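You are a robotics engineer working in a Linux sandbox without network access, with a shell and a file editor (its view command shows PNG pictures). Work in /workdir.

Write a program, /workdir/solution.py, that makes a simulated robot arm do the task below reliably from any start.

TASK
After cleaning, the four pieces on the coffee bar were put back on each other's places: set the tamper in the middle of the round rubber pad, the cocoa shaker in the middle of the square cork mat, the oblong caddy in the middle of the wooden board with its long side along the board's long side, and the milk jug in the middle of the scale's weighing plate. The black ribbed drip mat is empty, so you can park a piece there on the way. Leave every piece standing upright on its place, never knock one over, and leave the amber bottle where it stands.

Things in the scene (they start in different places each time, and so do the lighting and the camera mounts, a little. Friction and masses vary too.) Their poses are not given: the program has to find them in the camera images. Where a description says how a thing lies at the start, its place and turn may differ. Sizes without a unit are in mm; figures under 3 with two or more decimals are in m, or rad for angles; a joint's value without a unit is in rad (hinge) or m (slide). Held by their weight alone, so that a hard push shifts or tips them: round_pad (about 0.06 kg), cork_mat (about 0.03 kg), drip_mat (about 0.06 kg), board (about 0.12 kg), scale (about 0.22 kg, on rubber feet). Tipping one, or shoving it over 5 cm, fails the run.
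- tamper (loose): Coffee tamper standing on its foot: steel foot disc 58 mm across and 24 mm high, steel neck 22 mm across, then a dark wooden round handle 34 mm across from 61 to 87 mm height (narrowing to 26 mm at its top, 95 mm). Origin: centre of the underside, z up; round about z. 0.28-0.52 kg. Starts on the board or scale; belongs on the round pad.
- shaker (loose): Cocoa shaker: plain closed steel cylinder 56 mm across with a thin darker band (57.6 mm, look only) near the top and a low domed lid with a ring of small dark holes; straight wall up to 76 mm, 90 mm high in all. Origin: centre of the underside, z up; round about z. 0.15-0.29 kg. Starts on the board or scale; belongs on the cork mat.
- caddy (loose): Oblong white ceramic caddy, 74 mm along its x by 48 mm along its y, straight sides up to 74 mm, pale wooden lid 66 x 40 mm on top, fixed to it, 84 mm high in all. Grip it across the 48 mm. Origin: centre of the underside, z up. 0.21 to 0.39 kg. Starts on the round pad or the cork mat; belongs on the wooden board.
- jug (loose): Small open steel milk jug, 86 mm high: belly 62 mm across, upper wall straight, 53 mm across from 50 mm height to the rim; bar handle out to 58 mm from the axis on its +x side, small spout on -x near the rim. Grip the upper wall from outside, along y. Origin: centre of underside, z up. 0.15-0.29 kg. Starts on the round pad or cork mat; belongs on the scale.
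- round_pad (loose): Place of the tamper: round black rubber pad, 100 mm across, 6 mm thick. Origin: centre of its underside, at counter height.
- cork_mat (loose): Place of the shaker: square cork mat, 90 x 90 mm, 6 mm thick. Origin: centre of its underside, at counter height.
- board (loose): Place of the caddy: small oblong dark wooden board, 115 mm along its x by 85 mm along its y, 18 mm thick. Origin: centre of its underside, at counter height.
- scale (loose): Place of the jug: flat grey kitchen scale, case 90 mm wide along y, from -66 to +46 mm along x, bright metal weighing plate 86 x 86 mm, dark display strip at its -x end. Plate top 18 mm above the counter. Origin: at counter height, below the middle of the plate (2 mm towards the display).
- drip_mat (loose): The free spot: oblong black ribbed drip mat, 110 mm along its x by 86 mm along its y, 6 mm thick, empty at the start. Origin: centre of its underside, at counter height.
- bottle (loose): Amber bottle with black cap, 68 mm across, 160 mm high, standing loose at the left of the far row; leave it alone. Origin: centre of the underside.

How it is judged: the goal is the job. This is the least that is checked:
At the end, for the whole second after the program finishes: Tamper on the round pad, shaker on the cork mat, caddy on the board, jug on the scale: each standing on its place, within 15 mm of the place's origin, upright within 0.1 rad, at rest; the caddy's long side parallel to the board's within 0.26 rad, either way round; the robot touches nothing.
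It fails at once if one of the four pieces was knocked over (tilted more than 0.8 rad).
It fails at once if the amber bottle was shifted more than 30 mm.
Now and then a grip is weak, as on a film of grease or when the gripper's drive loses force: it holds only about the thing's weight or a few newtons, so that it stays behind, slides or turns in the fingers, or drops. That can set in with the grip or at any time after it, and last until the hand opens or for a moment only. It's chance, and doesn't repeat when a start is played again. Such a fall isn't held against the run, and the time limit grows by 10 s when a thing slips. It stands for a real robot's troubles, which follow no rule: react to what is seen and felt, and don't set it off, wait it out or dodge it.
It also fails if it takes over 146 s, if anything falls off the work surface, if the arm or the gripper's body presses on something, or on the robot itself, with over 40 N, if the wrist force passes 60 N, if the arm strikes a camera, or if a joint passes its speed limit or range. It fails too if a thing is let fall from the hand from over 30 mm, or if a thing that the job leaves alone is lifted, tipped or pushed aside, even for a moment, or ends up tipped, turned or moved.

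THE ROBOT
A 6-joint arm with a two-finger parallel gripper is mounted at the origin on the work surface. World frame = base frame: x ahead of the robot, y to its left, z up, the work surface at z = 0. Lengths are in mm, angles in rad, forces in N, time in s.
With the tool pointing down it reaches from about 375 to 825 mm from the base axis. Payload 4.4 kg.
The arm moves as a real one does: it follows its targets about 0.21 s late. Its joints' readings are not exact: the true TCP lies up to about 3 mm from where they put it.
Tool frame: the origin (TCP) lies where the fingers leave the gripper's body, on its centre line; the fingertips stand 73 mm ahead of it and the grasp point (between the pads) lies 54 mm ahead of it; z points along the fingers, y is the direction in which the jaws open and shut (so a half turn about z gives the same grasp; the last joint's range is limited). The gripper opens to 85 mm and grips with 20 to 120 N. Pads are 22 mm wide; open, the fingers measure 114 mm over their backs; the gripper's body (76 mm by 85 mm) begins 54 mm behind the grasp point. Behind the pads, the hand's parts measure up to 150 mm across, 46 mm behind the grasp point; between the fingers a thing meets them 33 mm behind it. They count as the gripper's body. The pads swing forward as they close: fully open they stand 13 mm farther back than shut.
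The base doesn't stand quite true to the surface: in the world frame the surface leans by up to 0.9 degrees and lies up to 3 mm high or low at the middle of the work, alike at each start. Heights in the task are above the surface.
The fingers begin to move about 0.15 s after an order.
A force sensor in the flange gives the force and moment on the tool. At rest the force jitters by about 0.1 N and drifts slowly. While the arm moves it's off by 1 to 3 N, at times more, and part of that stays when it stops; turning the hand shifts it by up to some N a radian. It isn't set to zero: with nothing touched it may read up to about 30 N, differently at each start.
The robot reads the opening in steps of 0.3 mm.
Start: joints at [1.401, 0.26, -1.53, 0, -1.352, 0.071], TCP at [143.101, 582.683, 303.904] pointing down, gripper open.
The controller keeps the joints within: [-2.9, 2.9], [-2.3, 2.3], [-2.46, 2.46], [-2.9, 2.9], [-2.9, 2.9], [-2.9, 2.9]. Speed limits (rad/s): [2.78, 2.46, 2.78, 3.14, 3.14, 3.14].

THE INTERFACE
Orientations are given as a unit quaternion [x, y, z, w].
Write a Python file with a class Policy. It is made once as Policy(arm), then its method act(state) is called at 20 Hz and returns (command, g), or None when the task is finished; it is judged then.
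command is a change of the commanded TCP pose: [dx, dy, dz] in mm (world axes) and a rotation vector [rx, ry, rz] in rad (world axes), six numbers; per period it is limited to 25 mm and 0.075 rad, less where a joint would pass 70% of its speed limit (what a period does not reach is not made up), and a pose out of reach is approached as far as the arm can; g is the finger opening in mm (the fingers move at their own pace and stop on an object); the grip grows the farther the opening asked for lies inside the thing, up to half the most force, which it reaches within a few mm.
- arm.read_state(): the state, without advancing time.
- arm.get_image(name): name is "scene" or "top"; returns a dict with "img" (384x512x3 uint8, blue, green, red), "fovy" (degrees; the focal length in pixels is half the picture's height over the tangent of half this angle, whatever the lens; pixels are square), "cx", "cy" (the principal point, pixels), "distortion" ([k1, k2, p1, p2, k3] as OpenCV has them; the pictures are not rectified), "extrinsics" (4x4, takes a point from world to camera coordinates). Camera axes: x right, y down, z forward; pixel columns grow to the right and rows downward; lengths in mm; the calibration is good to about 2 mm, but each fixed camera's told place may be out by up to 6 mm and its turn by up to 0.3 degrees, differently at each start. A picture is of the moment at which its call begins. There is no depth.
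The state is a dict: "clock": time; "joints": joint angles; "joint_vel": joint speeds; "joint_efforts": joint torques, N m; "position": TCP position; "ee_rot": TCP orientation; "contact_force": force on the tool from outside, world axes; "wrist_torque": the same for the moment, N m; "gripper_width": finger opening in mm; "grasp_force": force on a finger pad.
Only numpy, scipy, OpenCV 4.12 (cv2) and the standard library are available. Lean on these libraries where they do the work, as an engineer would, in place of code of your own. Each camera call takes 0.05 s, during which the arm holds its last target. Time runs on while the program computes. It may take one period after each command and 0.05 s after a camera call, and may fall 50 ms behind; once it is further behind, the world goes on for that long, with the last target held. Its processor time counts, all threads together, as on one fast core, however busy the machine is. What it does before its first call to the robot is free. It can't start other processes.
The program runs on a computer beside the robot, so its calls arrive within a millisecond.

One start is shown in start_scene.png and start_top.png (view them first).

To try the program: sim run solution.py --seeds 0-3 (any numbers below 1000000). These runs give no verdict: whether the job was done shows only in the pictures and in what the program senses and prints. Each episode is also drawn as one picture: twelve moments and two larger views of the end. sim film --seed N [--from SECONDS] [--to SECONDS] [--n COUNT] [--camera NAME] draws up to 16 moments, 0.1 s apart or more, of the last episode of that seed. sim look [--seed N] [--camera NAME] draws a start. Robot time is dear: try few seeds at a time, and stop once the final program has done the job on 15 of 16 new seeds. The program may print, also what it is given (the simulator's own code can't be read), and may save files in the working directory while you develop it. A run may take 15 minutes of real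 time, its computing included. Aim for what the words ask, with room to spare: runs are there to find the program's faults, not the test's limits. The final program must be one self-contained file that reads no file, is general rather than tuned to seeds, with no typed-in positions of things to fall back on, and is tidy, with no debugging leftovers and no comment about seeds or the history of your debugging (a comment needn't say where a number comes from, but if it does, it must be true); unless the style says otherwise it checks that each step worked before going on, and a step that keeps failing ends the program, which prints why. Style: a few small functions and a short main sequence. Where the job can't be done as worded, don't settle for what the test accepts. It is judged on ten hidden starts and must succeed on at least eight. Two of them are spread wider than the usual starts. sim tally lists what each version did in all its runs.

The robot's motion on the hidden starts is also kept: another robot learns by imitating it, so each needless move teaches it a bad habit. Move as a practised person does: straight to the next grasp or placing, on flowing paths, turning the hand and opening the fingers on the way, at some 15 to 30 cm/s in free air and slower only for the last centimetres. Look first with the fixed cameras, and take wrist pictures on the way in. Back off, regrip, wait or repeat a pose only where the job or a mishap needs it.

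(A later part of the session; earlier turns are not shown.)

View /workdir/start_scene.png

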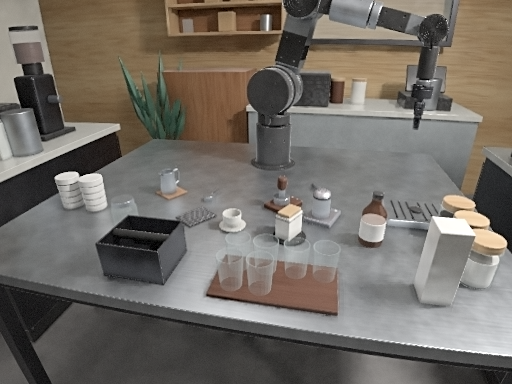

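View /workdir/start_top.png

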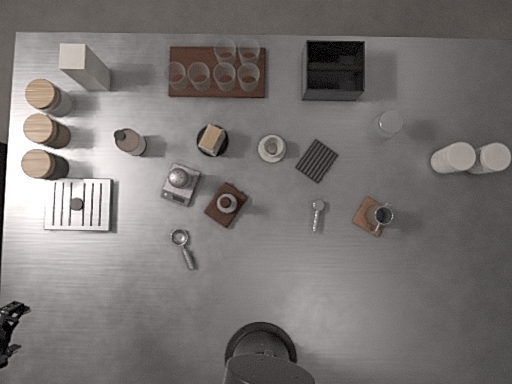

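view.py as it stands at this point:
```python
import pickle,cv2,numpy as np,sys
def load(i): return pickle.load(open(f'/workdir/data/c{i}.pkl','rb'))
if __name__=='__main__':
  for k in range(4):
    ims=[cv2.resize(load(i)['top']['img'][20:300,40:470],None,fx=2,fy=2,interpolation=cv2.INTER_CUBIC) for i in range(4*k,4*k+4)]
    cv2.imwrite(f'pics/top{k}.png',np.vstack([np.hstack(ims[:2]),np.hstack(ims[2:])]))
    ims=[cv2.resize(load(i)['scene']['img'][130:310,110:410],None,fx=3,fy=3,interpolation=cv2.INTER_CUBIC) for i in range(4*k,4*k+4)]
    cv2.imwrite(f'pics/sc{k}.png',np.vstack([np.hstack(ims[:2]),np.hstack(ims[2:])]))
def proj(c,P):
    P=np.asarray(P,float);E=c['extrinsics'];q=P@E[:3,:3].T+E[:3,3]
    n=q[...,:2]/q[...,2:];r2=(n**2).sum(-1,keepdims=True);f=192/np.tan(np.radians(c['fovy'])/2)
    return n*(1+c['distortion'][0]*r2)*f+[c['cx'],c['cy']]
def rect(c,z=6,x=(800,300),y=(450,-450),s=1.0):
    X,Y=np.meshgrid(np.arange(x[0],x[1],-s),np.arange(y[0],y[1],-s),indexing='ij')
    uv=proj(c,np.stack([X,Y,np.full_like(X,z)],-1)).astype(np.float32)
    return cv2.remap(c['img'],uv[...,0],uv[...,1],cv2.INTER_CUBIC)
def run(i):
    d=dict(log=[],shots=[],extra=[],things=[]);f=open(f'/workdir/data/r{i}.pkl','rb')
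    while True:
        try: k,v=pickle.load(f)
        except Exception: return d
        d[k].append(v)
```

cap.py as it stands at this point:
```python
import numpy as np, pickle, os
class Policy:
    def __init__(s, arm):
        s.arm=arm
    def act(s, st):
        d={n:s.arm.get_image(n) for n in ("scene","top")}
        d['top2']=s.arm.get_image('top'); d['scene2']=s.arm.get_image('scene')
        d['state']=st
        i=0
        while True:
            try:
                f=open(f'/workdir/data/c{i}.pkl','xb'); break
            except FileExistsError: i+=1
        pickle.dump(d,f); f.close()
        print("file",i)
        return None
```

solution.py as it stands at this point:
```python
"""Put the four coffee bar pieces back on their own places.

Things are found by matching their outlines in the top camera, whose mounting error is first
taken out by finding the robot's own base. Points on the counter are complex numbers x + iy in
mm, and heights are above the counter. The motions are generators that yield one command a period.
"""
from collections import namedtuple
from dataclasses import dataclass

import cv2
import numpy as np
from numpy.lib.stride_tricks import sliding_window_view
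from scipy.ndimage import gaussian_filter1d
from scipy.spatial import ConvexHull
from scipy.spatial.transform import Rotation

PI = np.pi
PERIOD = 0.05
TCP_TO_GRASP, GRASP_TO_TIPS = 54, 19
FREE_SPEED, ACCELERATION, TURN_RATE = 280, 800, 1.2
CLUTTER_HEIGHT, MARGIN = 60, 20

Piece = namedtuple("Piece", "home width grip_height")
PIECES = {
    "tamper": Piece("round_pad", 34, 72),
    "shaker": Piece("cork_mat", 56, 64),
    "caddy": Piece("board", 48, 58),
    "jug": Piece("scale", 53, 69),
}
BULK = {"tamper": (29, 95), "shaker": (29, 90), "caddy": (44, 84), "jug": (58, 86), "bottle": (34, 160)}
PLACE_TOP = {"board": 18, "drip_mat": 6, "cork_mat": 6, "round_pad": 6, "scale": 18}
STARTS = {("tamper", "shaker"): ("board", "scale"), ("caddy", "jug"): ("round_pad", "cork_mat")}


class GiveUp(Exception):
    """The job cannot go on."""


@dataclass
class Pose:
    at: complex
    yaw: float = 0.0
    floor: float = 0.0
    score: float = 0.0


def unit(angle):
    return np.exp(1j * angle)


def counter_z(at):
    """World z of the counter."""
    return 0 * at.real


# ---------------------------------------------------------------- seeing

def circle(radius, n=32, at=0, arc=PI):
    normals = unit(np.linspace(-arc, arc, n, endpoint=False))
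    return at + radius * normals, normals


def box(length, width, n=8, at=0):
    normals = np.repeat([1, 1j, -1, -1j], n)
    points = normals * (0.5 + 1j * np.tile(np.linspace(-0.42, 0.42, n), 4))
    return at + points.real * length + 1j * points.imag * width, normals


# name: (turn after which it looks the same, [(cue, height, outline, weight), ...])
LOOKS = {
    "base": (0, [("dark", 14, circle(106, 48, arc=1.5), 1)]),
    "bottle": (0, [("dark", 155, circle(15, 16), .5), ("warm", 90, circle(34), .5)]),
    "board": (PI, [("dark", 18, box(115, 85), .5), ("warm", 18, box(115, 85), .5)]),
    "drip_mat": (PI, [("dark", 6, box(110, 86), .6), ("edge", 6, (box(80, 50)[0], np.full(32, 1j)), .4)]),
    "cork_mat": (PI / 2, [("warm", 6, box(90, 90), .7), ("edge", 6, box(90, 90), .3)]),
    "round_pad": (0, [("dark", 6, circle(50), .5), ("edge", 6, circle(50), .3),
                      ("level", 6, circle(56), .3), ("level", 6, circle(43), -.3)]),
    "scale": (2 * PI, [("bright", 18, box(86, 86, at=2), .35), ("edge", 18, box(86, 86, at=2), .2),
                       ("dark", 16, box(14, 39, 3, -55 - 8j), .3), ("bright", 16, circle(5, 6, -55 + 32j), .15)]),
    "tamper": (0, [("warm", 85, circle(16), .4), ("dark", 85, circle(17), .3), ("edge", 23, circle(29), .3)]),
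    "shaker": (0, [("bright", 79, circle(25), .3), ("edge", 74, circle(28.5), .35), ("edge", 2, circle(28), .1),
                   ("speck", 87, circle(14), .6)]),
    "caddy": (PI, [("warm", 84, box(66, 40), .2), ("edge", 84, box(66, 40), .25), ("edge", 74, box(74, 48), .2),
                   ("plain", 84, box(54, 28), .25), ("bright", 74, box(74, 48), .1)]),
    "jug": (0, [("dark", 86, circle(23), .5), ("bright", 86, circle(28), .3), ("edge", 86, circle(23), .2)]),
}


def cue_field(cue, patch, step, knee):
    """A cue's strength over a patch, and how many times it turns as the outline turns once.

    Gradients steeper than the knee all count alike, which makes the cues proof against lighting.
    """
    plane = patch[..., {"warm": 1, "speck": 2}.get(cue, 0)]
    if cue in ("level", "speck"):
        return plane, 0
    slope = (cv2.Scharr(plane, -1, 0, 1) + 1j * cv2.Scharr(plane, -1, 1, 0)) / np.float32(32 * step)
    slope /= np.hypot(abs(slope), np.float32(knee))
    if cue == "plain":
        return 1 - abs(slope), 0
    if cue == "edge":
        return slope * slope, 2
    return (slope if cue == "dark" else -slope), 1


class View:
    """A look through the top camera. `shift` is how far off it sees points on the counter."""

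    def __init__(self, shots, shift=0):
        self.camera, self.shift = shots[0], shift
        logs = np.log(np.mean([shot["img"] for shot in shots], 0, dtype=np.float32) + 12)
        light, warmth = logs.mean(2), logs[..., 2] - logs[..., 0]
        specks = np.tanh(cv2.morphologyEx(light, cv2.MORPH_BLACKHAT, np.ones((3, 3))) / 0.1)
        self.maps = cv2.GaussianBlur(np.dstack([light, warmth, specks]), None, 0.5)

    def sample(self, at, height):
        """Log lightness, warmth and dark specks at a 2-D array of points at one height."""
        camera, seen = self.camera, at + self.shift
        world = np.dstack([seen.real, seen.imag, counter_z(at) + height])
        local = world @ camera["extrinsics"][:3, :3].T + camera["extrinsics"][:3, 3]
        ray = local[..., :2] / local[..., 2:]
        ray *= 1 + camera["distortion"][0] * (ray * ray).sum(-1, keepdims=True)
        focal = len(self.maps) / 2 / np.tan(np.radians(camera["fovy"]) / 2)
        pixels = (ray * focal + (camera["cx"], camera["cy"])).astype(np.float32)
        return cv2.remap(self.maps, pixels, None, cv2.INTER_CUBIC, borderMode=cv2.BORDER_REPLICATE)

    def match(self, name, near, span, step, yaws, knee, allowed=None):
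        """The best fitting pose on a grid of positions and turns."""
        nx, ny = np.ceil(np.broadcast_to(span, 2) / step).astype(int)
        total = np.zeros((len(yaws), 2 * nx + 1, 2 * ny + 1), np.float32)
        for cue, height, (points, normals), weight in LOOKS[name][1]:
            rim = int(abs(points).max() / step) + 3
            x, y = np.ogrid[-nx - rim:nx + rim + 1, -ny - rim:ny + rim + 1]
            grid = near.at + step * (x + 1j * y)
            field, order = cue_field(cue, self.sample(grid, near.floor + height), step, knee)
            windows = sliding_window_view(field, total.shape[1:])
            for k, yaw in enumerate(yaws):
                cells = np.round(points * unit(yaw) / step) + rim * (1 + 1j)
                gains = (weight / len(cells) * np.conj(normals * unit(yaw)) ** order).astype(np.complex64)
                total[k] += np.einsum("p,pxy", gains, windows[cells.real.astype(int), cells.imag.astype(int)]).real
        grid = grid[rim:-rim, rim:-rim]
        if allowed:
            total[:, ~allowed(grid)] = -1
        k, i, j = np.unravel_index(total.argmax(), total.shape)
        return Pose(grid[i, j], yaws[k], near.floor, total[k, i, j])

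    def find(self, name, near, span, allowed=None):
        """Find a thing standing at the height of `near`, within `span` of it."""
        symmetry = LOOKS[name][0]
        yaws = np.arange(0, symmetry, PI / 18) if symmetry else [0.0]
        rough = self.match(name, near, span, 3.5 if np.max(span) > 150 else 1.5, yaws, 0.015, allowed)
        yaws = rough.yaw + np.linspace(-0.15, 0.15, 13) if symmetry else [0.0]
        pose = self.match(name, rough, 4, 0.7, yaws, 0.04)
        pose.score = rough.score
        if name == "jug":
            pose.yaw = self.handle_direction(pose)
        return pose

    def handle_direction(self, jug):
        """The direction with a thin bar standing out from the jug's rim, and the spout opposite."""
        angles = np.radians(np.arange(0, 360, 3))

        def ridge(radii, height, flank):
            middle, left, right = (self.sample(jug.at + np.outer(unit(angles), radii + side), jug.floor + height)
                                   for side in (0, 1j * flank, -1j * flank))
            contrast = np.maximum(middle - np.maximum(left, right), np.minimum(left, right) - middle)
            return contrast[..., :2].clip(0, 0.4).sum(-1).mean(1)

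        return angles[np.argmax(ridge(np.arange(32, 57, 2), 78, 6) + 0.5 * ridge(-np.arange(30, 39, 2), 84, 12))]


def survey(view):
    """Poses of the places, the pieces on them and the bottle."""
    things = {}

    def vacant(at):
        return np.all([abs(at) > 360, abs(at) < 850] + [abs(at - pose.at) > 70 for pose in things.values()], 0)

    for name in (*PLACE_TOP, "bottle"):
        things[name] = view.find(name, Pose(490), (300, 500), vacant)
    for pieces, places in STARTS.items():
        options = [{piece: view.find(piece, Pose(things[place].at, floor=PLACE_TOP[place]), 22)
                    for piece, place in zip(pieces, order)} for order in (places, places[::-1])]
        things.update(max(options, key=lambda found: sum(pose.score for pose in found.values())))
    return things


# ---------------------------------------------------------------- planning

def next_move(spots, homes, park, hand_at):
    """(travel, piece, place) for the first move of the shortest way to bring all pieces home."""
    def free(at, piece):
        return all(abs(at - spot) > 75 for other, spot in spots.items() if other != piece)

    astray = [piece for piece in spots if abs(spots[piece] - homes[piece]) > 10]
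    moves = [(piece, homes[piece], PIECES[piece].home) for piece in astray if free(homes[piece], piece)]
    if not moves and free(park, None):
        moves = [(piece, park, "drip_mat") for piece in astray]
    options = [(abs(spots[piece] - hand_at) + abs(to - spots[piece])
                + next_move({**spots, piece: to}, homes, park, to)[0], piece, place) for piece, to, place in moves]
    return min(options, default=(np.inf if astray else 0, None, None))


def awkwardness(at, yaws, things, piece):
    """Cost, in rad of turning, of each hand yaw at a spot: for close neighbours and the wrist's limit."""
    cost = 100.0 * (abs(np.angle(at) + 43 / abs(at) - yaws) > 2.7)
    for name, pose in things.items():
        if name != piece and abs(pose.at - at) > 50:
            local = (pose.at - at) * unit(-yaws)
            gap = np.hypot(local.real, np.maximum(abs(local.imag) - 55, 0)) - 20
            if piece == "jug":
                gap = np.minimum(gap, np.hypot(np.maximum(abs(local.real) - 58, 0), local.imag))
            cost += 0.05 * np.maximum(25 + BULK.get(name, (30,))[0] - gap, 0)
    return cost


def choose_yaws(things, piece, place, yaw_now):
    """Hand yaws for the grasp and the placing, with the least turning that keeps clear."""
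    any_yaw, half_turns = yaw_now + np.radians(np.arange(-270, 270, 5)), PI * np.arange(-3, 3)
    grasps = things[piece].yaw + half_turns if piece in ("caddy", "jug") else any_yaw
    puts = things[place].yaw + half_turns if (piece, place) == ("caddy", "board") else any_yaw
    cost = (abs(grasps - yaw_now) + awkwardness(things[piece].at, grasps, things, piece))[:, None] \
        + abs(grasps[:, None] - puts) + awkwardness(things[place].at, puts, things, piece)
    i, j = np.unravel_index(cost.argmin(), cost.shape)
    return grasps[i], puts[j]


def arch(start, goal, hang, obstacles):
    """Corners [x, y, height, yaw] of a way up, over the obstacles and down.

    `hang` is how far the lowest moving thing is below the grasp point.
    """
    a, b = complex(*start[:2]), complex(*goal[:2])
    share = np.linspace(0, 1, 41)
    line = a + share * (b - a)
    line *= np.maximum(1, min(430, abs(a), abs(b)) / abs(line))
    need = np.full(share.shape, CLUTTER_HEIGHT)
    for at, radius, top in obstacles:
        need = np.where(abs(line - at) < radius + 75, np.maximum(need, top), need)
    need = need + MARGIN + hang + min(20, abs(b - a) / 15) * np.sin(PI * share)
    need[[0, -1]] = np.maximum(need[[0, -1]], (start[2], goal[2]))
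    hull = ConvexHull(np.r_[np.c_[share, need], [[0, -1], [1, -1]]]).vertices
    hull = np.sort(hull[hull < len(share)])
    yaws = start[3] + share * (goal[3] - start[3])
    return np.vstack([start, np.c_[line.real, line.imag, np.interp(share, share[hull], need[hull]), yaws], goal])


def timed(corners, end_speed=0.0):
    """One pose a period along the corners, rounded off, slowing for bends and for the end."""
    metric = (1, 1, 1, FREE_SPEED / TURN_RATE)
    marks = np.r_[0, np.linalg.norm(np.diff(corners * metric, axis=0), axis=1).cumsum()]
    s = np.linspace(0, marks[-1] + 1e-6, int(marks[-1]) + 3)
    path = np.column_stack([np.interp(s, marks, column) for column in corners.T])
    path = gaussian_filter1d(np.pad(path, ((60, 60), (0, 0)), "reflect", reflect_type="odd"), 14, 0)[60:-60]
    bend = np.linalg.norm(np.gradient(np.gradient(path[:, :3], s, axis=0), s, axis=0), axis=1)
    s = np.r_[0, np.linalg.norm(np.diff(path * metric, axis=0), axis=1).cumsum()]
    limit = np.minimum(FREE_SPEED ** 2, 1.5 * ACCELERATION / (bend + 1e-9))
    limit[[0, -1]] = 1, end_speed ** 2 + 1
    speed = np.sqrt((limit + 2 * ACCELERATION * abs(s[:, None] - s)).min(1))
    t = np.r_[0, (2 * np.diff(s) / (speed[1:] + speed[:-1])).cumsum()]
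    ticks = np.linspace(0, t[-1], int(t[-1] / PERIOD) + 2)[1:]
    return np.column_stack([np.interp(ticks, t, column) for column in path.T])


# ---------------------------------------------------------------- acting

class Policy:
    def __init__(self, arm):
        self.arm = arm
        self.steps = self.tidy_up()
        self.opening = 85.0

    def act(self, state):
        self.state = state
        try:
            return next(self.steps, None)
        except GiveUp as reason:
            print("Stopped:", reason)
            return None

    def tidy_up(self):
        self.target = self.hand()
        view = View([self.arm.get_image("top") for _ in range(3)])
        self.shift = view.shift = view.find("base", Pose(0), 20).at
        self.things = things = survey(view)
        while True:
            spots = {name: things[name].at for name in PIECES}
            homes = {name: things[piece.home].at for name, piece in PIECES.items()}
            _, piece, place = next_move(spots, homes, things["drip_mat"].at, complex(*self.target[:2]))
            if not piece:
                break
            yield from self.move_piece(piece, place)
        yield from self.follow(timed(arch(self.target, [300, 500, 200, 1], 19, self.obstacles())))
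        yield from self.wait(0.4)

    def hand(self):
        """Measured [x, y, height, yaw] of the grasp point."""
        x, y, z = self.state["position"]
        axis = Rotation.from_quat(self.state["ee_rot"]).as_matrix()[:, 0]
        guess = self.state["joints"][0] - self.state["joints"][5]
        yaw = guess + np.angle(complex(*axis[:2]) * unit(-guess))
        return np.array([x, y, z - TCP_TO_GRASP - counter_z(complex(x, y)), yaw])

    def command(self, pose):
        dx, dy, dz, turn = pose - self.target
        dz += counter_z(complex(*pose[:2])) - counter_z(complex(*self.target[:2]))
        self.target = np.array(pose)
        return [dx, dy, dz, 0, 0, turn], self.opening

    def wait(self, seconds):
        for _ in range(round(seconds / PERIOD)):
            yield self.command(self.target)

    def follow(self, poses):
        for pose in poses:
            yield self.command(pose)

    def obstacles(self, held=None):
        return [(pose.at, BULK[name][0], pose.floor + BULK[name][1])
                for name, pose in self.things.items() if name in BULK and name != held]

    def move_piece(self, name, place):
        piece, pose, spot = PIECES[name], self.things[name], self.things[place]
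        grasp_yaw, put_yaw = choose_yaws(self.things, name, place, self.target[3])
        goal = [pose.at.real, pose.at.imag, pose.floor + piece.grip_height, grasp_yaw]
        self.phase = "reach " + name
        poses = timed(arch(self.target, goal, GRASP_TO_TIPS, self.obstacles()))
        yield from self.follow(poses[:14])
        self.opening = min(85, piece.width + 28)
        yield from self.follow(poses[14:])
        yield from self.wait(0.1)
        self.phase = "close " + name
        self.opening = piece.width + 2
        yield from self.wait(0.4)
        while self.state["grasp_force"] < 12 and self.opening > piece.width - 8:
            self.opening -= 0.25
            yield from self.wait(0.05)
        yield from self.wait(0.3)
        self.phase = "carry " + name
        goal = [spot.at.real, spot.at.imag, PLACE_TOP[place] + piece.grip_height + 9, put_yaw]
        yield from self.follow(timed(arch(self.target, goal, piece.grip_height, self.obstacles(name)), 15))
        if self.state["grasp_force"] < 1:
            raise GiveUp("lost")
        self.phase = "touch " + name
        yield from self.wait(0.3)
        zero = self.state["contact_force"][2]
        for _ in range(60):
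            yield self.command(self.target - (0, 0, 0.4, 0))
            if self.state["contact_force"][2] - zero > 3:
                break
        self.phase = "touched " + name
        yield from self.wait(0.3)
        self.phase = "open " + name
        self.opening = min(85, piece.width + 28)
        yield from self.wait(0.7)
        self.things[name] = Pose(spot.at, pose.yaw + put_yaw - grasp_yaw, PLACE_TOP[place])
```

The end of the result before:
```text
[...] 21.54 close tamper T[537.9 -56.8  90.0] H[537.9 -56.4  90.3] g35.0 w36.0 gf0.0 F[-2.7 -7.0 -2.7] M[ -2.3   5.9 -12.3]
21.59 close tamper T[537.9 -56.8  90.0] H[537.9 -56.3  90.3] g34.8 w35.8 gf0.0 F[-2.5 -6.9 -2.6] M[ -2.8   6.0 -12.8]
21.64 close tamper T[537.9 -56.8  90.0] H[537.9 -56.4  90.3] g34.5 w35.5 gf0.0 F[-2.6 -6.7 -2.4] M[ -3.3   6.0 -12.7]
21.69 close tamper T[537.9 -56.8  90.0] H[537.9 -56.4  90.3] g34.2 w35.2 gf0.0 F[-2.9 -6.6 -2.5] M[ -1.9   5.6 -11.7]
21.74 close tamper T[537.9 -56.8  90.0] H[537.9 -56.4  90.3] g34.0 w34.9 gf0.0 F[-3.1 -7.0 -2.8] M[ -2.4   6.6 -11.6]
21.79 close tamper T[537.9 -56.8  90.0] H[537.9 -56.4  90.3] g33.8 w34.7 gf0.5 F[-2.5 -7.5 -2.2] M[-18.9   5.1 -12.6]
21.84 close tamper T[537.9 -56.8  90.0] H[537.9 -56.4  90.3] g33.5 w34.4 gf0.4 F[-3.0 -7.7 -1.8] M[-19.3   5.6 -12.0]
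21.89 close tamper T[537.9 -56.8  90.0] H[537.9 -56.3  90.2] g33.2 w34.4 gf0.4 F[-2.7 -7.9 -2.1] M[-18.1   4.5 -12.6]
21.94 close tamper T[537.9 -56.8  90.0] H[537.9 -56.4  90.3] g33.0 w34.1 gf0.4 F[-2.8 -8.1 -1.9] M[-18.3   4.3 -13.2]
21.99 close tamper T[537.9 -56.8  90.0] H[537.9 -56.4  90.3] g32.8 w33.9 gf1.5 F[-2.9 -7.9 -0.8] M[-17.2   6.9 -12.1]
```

```bash
cd /workdir; cat > sum1.py <<'E'
from view import *; from solution import *
np.set_printoptions(precision=1,suppress=True,floatmode='fixed')
for r in sys.argv[1:]:
  d=run(r);L=d['log']
  for a,b in zip(L,L[1:]):
    if a['ph']!=b['ph'] and b['ph'].split()[0] in('carry','touched'): print(f"{b['clock']:.1f}",b['ph'],b['hand'],f"g{b['g']:.1f} w{b['gripper_width']:.1f} gf{b['grasp_force']:.0f}",b['contact_force'])
  _,sh,T=d['things'][-1];v=View([d['extra'][-1][2]],sh);T0=d['things'][0][2]
  for n,p in T.items():
    q=v.find(n,Pose(**p),15);print(n,f"{p['at']:.0f} off {q.at-p['at']:.1f} yaw {q.yaw-p['yaw']:.2f} {q.score:.2f}")
E
python3 sum1.py 1
```

View /workdir/pics/film_19_1.png

```text
5.7 carry shaker [576.0 136.9  83.3   1.3] g54.5 w55.1 gf34 [-5.5 -6.7 22.1]
9.9 touched shaker [ 600.8 -198.3   67.6    1.3] g54.5 w55.1 gf36 [-1.3 -9.2 14.4]
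14.9 carry jug [397.1 257.6  76.9   0.1] g55.0 w55.4 gf20 [ -3.9 -10.2  24.2]
18.1 touched jug [563.5 138.9  87.4   0.0] g55.0 w55.4 gf21 [-4.3 -8.3  2.1]
22.4 carry tamper [538.0 -56.3  90.5   0.0] g32.2 w32.8 gf29 [-3.0 -6.6 -2.3]
25.8 touched tamper [394.2 255.1  82.6   0.0] g32.2 w32.8 gf28 [-3.2 -6.9 -4.9]
31.2 carry caddy [ 399.6 -286.7   64.7    0.4] g47.2 w48.0 gf32 [-4.8 -4.6 31.5]
34.4 touched caddy [522.5 -55.8  78.5  -0.1] g47.2 w47.8 gf33 [-2.9 -5.8  4.6]
38.6 carry shaker [ 600.9 -198.1   70.8   -0.1] g54.5 w55.1 gf31 [-8.0 -4.2 24.7]
41.8 touched shaker [ 394.2 -289.6   71.3   -0.1] g54.5 w55.1 gf33 [-3.4 -6.8  2.4]
board 522-56j off 2.2+0.7j yaw 0.05 0.86
drip_mat 601-198j off 0.0+0.0j yaw 0.00 0.82
cork_mat 394-290j off -1.3-0.9j yaw -0.05 0.67
round_pad 394+255j off 0.8-0.8j yaw 0.00 1.13
scale 564+139j off 0.7-0.1j yaw 0.00 0.77
bottle 621+402j off -0.8+0.0j yaw 0.00 0.71
tamper 394+255j off 0.0+0.7j yaw 0.00 0.68
shaker 394-290j off -3.0+0.8j yaw 0.00 0.57
caddy 522-56j off 0.0+1.5j yaw 3.14 0.59
jug 564+139j off -0.7+0.0j yaw 6.16 0.78
```

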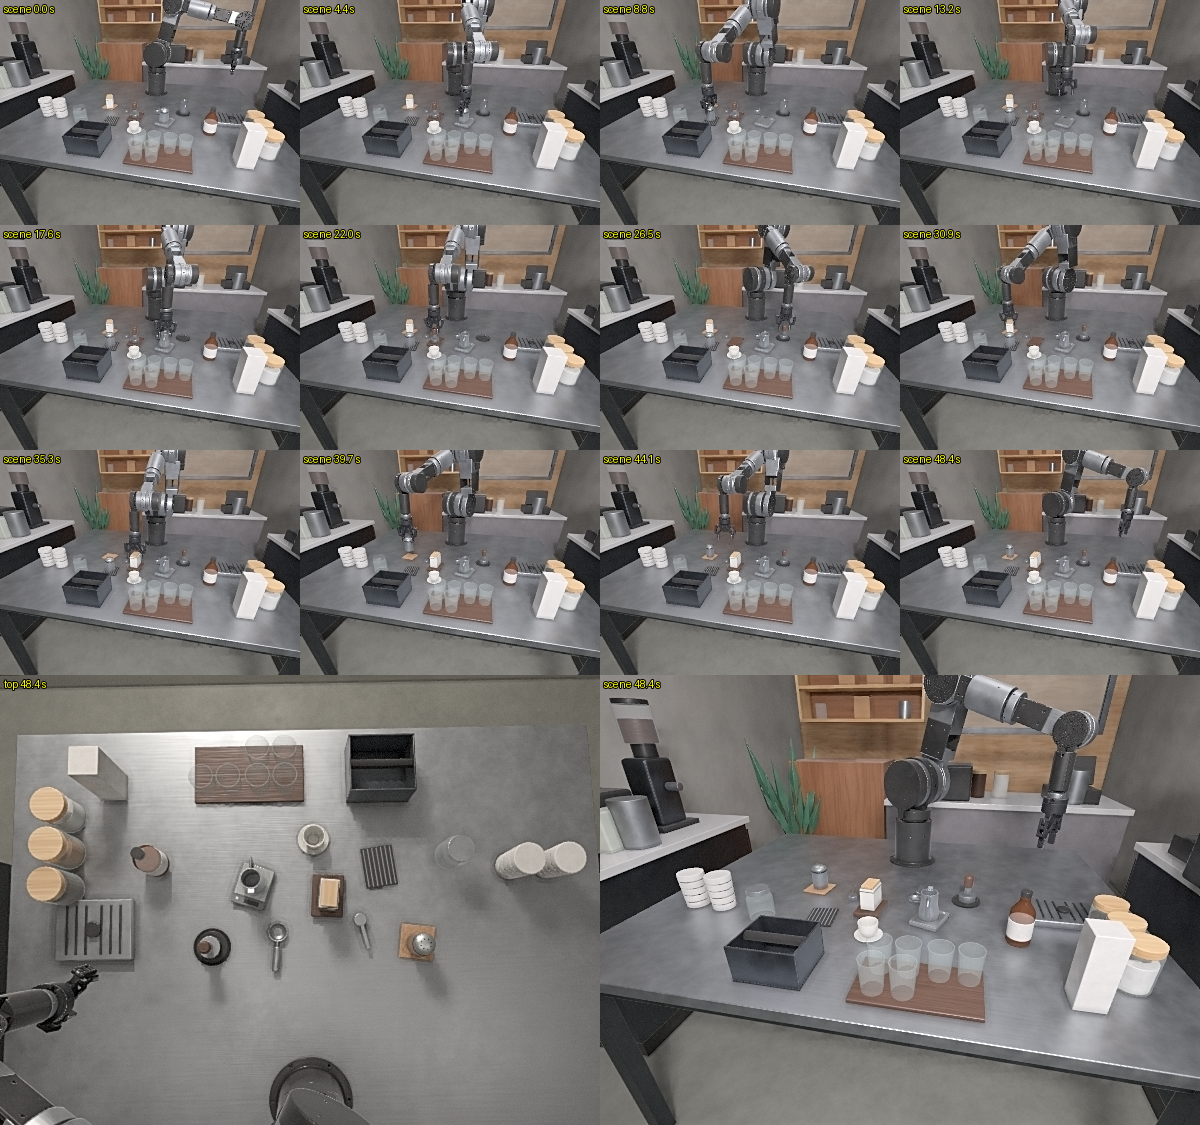

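```bash
cd /workdir; cat > exp.py <<'E'

class Policy(Policy):
    def go(self,g,hang=19):
        yield from self.follow(timed(arch(self.target,g,hang,self.obstacles())))
    def tidy_up(self):
        self.target=self.hand()
        view = View([self.arm.get_image("top") for _ in range(2)])
        self.shift = view.shift = view.find("base", Pose(0), 20).at
        self.things = T = survey(view)
        self.opening=0
        for x,y in ((545,275),(700,60),(520,-330)):
            yield from self.go([x,y,42,0.5]); yield from self.wait(.3)
            z=self.state['contact_force'][2]
            while self.state['contact_force'][2]-z<3 and self.target[2]>3: yield self.command(self.target-(0,0,.4,0))
            print('tip',self.hand())
        self.opening=80
        j=T['jug']
        yield from self.go([j.at.real,j.at.imag,92,0.1])
        for h in (92,84,79,74):
            yield self.command(np.r_[self.target[:2],h,.1]); self.opening=59; yield from self.wait(.8)
            while self.state['grasp_force']<2 and self.opening>48: self.opening-=.25; yield from self.wait(.05)
            print('jug',self.hand(),self.state['gripper_width'],self.state['grasp_force'])
            self.opening=62; yield from self.wait(.4)
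        self.opening=80; yield from self.wait(.3)
        c=T['caddy']
        yield from self.go([c.at.real,c.at.imag,78,.4]); yield from self.wait(.2)
        self.opening=47.9; yield from self.wait(.7)
        print('zero',self.state['contact_force'],self.state['grasp_force'],self.state['gripper_width'])
        for k in range(12): yield self.command(self.target+(0,0,2,0))
        yield from self.wait(.5)
        for k in range(22):
            yield self.command(self.target-(0,0,2*(k<17),0)*np.ones(4)*1.2)
            print(self.hand()[2].round(1),self.state['contact_force'].round(),round(self.state['grasp_force']))
        for k in range(6):
            yield self.command(self.target)
            print(self.hand()[2].round(1),self.state['contact_force'].round(),round(self.state['grasp_force']))
E
cat solution.py exp.py > dev.py; sim run dev.py --seeds 1
```

```text
seed 1: ran (37.48 s, 0.68 s of it while the program computed)
  peaks (forces smoothed over 0.04 s; joint_speed as a share of its limit): {'wrist_N': 38.82, 'joint_speed': 0.25}
  printed:
    tip [5.45053514e+02 2.75363595e+02 2.14726496e+01 5.00512181e-01]
    tip [7.00162134e+02 6.02596808e+01 1.83792492e+01 4.99988868e-01]
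    tip [ 5.20191543e+02 -3.29831132e+02  1.56472111e+01  4.99978831e-01]
    jug [3.96189302e+02 2.57312583e+02 9.23310219e+01 9.96433476e-02] 55.419000000000004 2.4994400225058833
    jug [3.96172104e+02 2.57275346e+02 8.42014999e+01 9.96658267e-02] 55.96500000000001 3.1674652327455988
    jug [3.96258526e+02 2.57080348e+02 7.92396817e+01 1.00207194e-01] 55.96500000000001 3.6510372884367825
    jug [3.96255216e+02 2.57073441e+02 7.41698499e+01 1.00153620e-01] 56.511 2.6200607182545355
    zero [-3.69931152 -2.84560866 18.99699009] 19.829172817699146 48.321000000000005
    103.1 [-2. -8. -7.] 19
    103.1 [-2. -8. -7.] 19
    103.1 [-2. -7. -7.] 19
    103.0 [-2. -8. -6.] 19
    102.4 [-3. -7. -6.] 19
    101.3 [-2. -7. -6.] 19
    99.5 [-1. -7. -6.] 19
    97.2 [-2. -8. -6.] 19
    94.6 [-3. -8. -6.] 19
    91.8 [-2. -8. -6.] 19
    88.6 [-1. -8. -6.] 19
    85.3 [-1. -7. -6.] 19
    82.0 [-1. -7. -5.] 19
    79.2 [-0. -8. 17.] 11
    77.0 [-1. -8.  8.] 6
    74.9 [-3. -6.  8.] 6
    72.8 [-3. -5. 10.] 7
    70.6 [-3. -4. 12.] 8
    68.4 [-3. -4. 14.] 10
    66.4 [-2. -5. 16.] 10
    64.8 [-2. -5. 17.] 11
    63.8 [-2. -6. 18.] 12
    63.2 [-3. -6. 19.] 12
    63.0 [-3. -5. 18.] 12
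    62.9 [-4. -4. 21.] 12
    62.9 [-4. -4. 22.] 12
    62.9 [-5. -4. 21.] 12
    62.9 [-4. -4. 22.] 13
seed 1 drawn, picture: /workdir/pics/film_20_1.png
1 run
```

```bash
cd /workdir; sim run cap.py --seeds 100-131 | grep -E "seed|file" | paste - - | awk '{printf "%s%s ",$2,$NF}'; echo
python3 - <<'E'
s=open('solution.py').read()
s=s.replace("return 0 * at.real","return 2.9 - 0.0057 * at.real + 0.0101 * at.imag")
open('solution.py','w').write(s)
E
OMP_NUM_THREADS=1 python3 t3.py 16
```

```text
100:18 101:16 102:19 103:17 104:20 105:22 106:21 107:23 108:24 109:25 110:26 111:27 112:28 113:31 114:29 115:30 116:32 117:34 118:33 119:35 120:36 121:37 122:39 123:38 124:40 125:41 126:42 127:43 128:44 129:45 130:47 131:46 
c16  5.3+0.0j boa .84/.57 dri .83/.61 cor .72/.32 rou .93/.51 sca .77/.42 bot .71/.57 tam .77/.44 sha .71/.59 cad .40/.35 jug .86/.31  1.9s [3, 6, 8, 4]
c17  5.2+8.3j boa .80/.55 dri .86/.70 cor .63/.37 rou .90/.46 sca .63/.43 bot .64/.45 tam .70/.38 sha .60/.55 cad .50/.42 jug .75/.24  1.3s [4, 8, 5, 2]
c18  3.0-9.8j boa .68/.46 dri .71/.60 cor .53/.26 rou .88/.55 sca .72/.36 bot .65/.49 tam .71/.41 sha .57/.41 cad .54/.42 jug .75/.45  1.9s [6, 20, 5, 3]
c19  9.1+2.3j boa .78/.52 dri .74/.64 cor .52/.39 rou .63/.47 sca .77/.37 bot .64/.42 tam .77/.42 sha .60/.45 cad .66/.47 jug .88/.38  1.9s [10, 5, 5, 5]
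c20  0.1+0.0j boa .86/.56 dri .87/.62 cor .56/.30 rou 1.05/.51 sca .75/.40 bot .74/.51 tam .54/.49 sha .69/.53 cad .52/.42 jug .91/.28  1.2s [8, 3, 2, 3]
c21  4.6-2.3j boa .85/.54 dri .86/.56 cor .59/.36 rou .86/.54 sca .66/.45 bot .67/.45 tam .77/.48 sha .65/.50 cad .63/.44 jug .86/.22  1.7s [5, 2, 6, 12]
c22 12.8+10.5j boa .84/.53 dri .83/.64 cor .56/.32 rou 1.10/.44 sca .62/.41 bot .63/.48 tam .76/.44 sha .75/.56 cad .57/.43 jug .90/.26  2.1s [2, 4, 6, 3]
c23  6.1-6.0j boa .94/.60 dri .90/.61 cor .64/.27 rou 1.06/.55 sca .73/.44 bot .75/.60 tam .85/.47 sha .90/.49 cad .47/.41 jug .58/.26  1.6s [5, 15, 9, 9]
c24  3.1-3.7j boa .86/.47 dri .78/.61 cor .62/.26 rou 1.02/.43 sca .69/.42 bot .63/.42 tam .60/.52 sha .57/.53 cad .49/.34 jug .93/.26  1.4s [10, 9, 3, 3]
c25  0.8-9.8j boa .83/.57 dri .84/.59 cor .60/.38 rou .85/.52 sca .76/.38 bot .59/.54 tam .80/.50 sha .76/.53 cad .59/.48 jug .89/.27  1.8s [6, 9, 2, 6]
c26 -6.7-1.5j boa .87/.53 dri .79/.61 cor .68/.30 rou .94/.41 sca .70/.40 bot .64/.48 tam .73/.45 sha .57/.53 cad .37/.35 jug .90/.32  1.9s [4, 2, 2, 5]
c27  4.5-6.0j boa .74/.56 dri .89/.61 cor .65/.38 rou .79/.53 sca .80/.39 bot .70/.46 tam .70/.40 sha .52/.45 cad .57/.47 jug .82/.29  1.4s [6, 5, 5, 5]
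c28  4.6+3.7j boa .73/.48 dri .77/.62 cor .65/.38 rou .91/.51 sca .63/.39 bot .67/.55 tam .79/.52 sha .64/.41 cad .60/.45 jug .87/.29  1.5s [3, 5, 4, 1]
c29 -0.7-7.5j boa .89/.58 dri .88/.59 cor .71/.34 rou .94/.47 sca .57/.45 bot .74/.38 tam .81/.48 sha .78/.51 cad .51/.47 jug .82/.40  1.8s [7, 12, 7, 4]
c30  3.8+0.0j boa .86/.51 dri .81/.63 cor .58/.39 rou .57/.50 sca .70/.39 bot .71/.48 tam .56/.55 sha .59/.48 cad .65/.47 jug .86/.21  1.7s [4, 7, 2, 5]
c31  9.8+3.0j boa .78/.45 dri .77/.66 cor .58/.23 rou .99/.54 sca .74/.40 bot .66/.45 tam .76/.44 sha .54/.50 cad .48/.39 jug .88/.41  1.4s [4, 7, 9, 5]
c32  0.8+6.0j boa .82/.54 dri .81/.54 cor .54/.28 rou .71/.52 sca .76/.47 bot .43/.41 tam .69/.40 sha .80/.51 cad .54/.39 jug .83/.36  1.9s [6, 5, 8, 4]
c33  1.5+0.8j boa .84/.45 dri .72/.61 cor .67/.29 rou .84/.53 sca .74/.38 bot .72/.51 tam .81/.55 sha .68/.57 cad .50/.40 jug .85/.29  1.9s [3, 3, 8, 1]
c34  0.8+6.8j boa .83/.54 dri .82/.54 cor .64/.36 rou .86/.52 sca .74/.42 bot .73/.43 tam .75/.46 sha .54/.51 cad .54/.44 jug .89/.29  1.2s [4, 12, 5, 8]
c35  3.8+6.1j boa .92/.51 dri .85/.56 cor .68/.28 rou 1.15/.55 sca .82/.39 bot .75/.51 tam .79/.37 sha .87/.53 cad .55/.41 jug .89/.26  1.8s [6, 8, 6, 4]
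c36  5.3-6.8j boa .89/.55 dri .85/.60 cor .59/.41 rou .70/.53 sca .88/.40 bot .72/.48 tam .58/.48 sha .71/.53 cad .63/.45 jug .83/.36  2.0s [2, 1, 8, 5]
c37 -1.5-6.0j boa .69/.43 dri .75/.55 cor .57/.25 rou .94/.46 sca .82/.41 bot .59/.48 tam .78/.49 sha .60/.39 cad .42/.37 jug .94/.38  1.7s [2, 5, 6, 3]
c38  6.8+2.9j boa .87/.52 dri .84/.53 cor .61/.24 rou 1.01/.47 sca .71/.38 bot .47/.43 tam .66/.53 sha .55/.51 cad .44/.31 jug .74/.26  1.7s [2, 3, 5, 8]
c39 -2.3-0.8j boa .80/.46 dri .74/.65 cor .57/.27 rou .94/.51 sca .86/.43 bot .67/.40 tam .88/.47 sha .62/.51 cad .48/.42 jug .75/.36  1.9s [6, 5, 5, 5]
c40 16.5+0.8j boa .93/.57 dri .80/.58 cor .58/.27 rou .94/.50 sca .65/.47 bot .62/.46 tam .81/.52 sha .84/.54 cad .58/.42 jug .87/.33  1.6s [2, 3, 10, 4]
c41 -1.4-2.2j boa .74/.52 dri .76/.64 cor .51/.32 rou .73/.54 sca .54/.47 bot .65/.44 tam .88/.45 sha .56/.45 cad .54/.41 jug .79/.23  1.8s [1, 5, 5, 6]
c42  5.9-3.8j boa .81/.55 dri .88/.58 cor .58/.29 rou 1.11/.47 sca .73/.40 bot .73/.50 tam .74/.45 sha .70/.55 cad .47/.34 jug .89/.24  1.8s [5, 4, 12, 4]
c43  4.5+3.8j boa .83/.59 dri .83/.54 cor .67/.29 rou .97/.44 sca .67/.53 bot .48/.46 tam .86/.43 sha .73/.57 cad .40/.37 jug .94/.40  1.8s [5, 5, 5, 6]
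c44  3.1-1.6j boa .71/.51 dri .74/.59 cor .66/.28 rou .97/.56 sca .78/.40 bot .74/.46 tam .81/.43 sha .61/.50 cad .53/.41 jug .91/.29  1.4s [3, 8, 7, 6]
c45 -0.7-2.3j boa .86/.51 dri .86/.59 cor .57/.32 rou .98/.50 sca .67/.47 bot .78/.43 tam .74/.53 sha .81/.58 cad .56/.45 jug .81/.27  1.7s [8, 6, 3, 5]
c46 -0.7-3.0j boa .69/.50 dri .79/.57 cor .67/.39 rou .85/.48 sca .80/.38 bot .71/.44 tam .77/.51 sha .70/.50 cad .57/.43 jug .75/.27  1.7s [4, 10, 5, 6]
c47  5.3+3.0j boa .88/.53 dri .81/.55 cor .78/.30 rou 1.11/.51 sca .65/.43 bot .66/.46 tam .82/.45 sha .70/.51 cad .55/.45 jug .91/.29  1.7s [2, 6, 4, 6]
r0   8.3+1.5j boa .90/.52 dri .82/.54 cor .65/.28 rou .93/.50 sca .67/.39 bot .64/.51 tam .71/.49 sha .82/.62 cad .56/.43 jug .68/.30  1.2s [6, 2, 2, 2]
r1   0.0+9.0j boa .82/.52 dri .74/.54 cor .59/.27 rou .94/.50 sca .73/.52 bot .69/.38 tam .88/.54 sha .59/.53 cad .57/.43 jug .74/.40  1.5s [16, 12, 7, 3]
(3.570588235294118-0.13529411764705887j)
```

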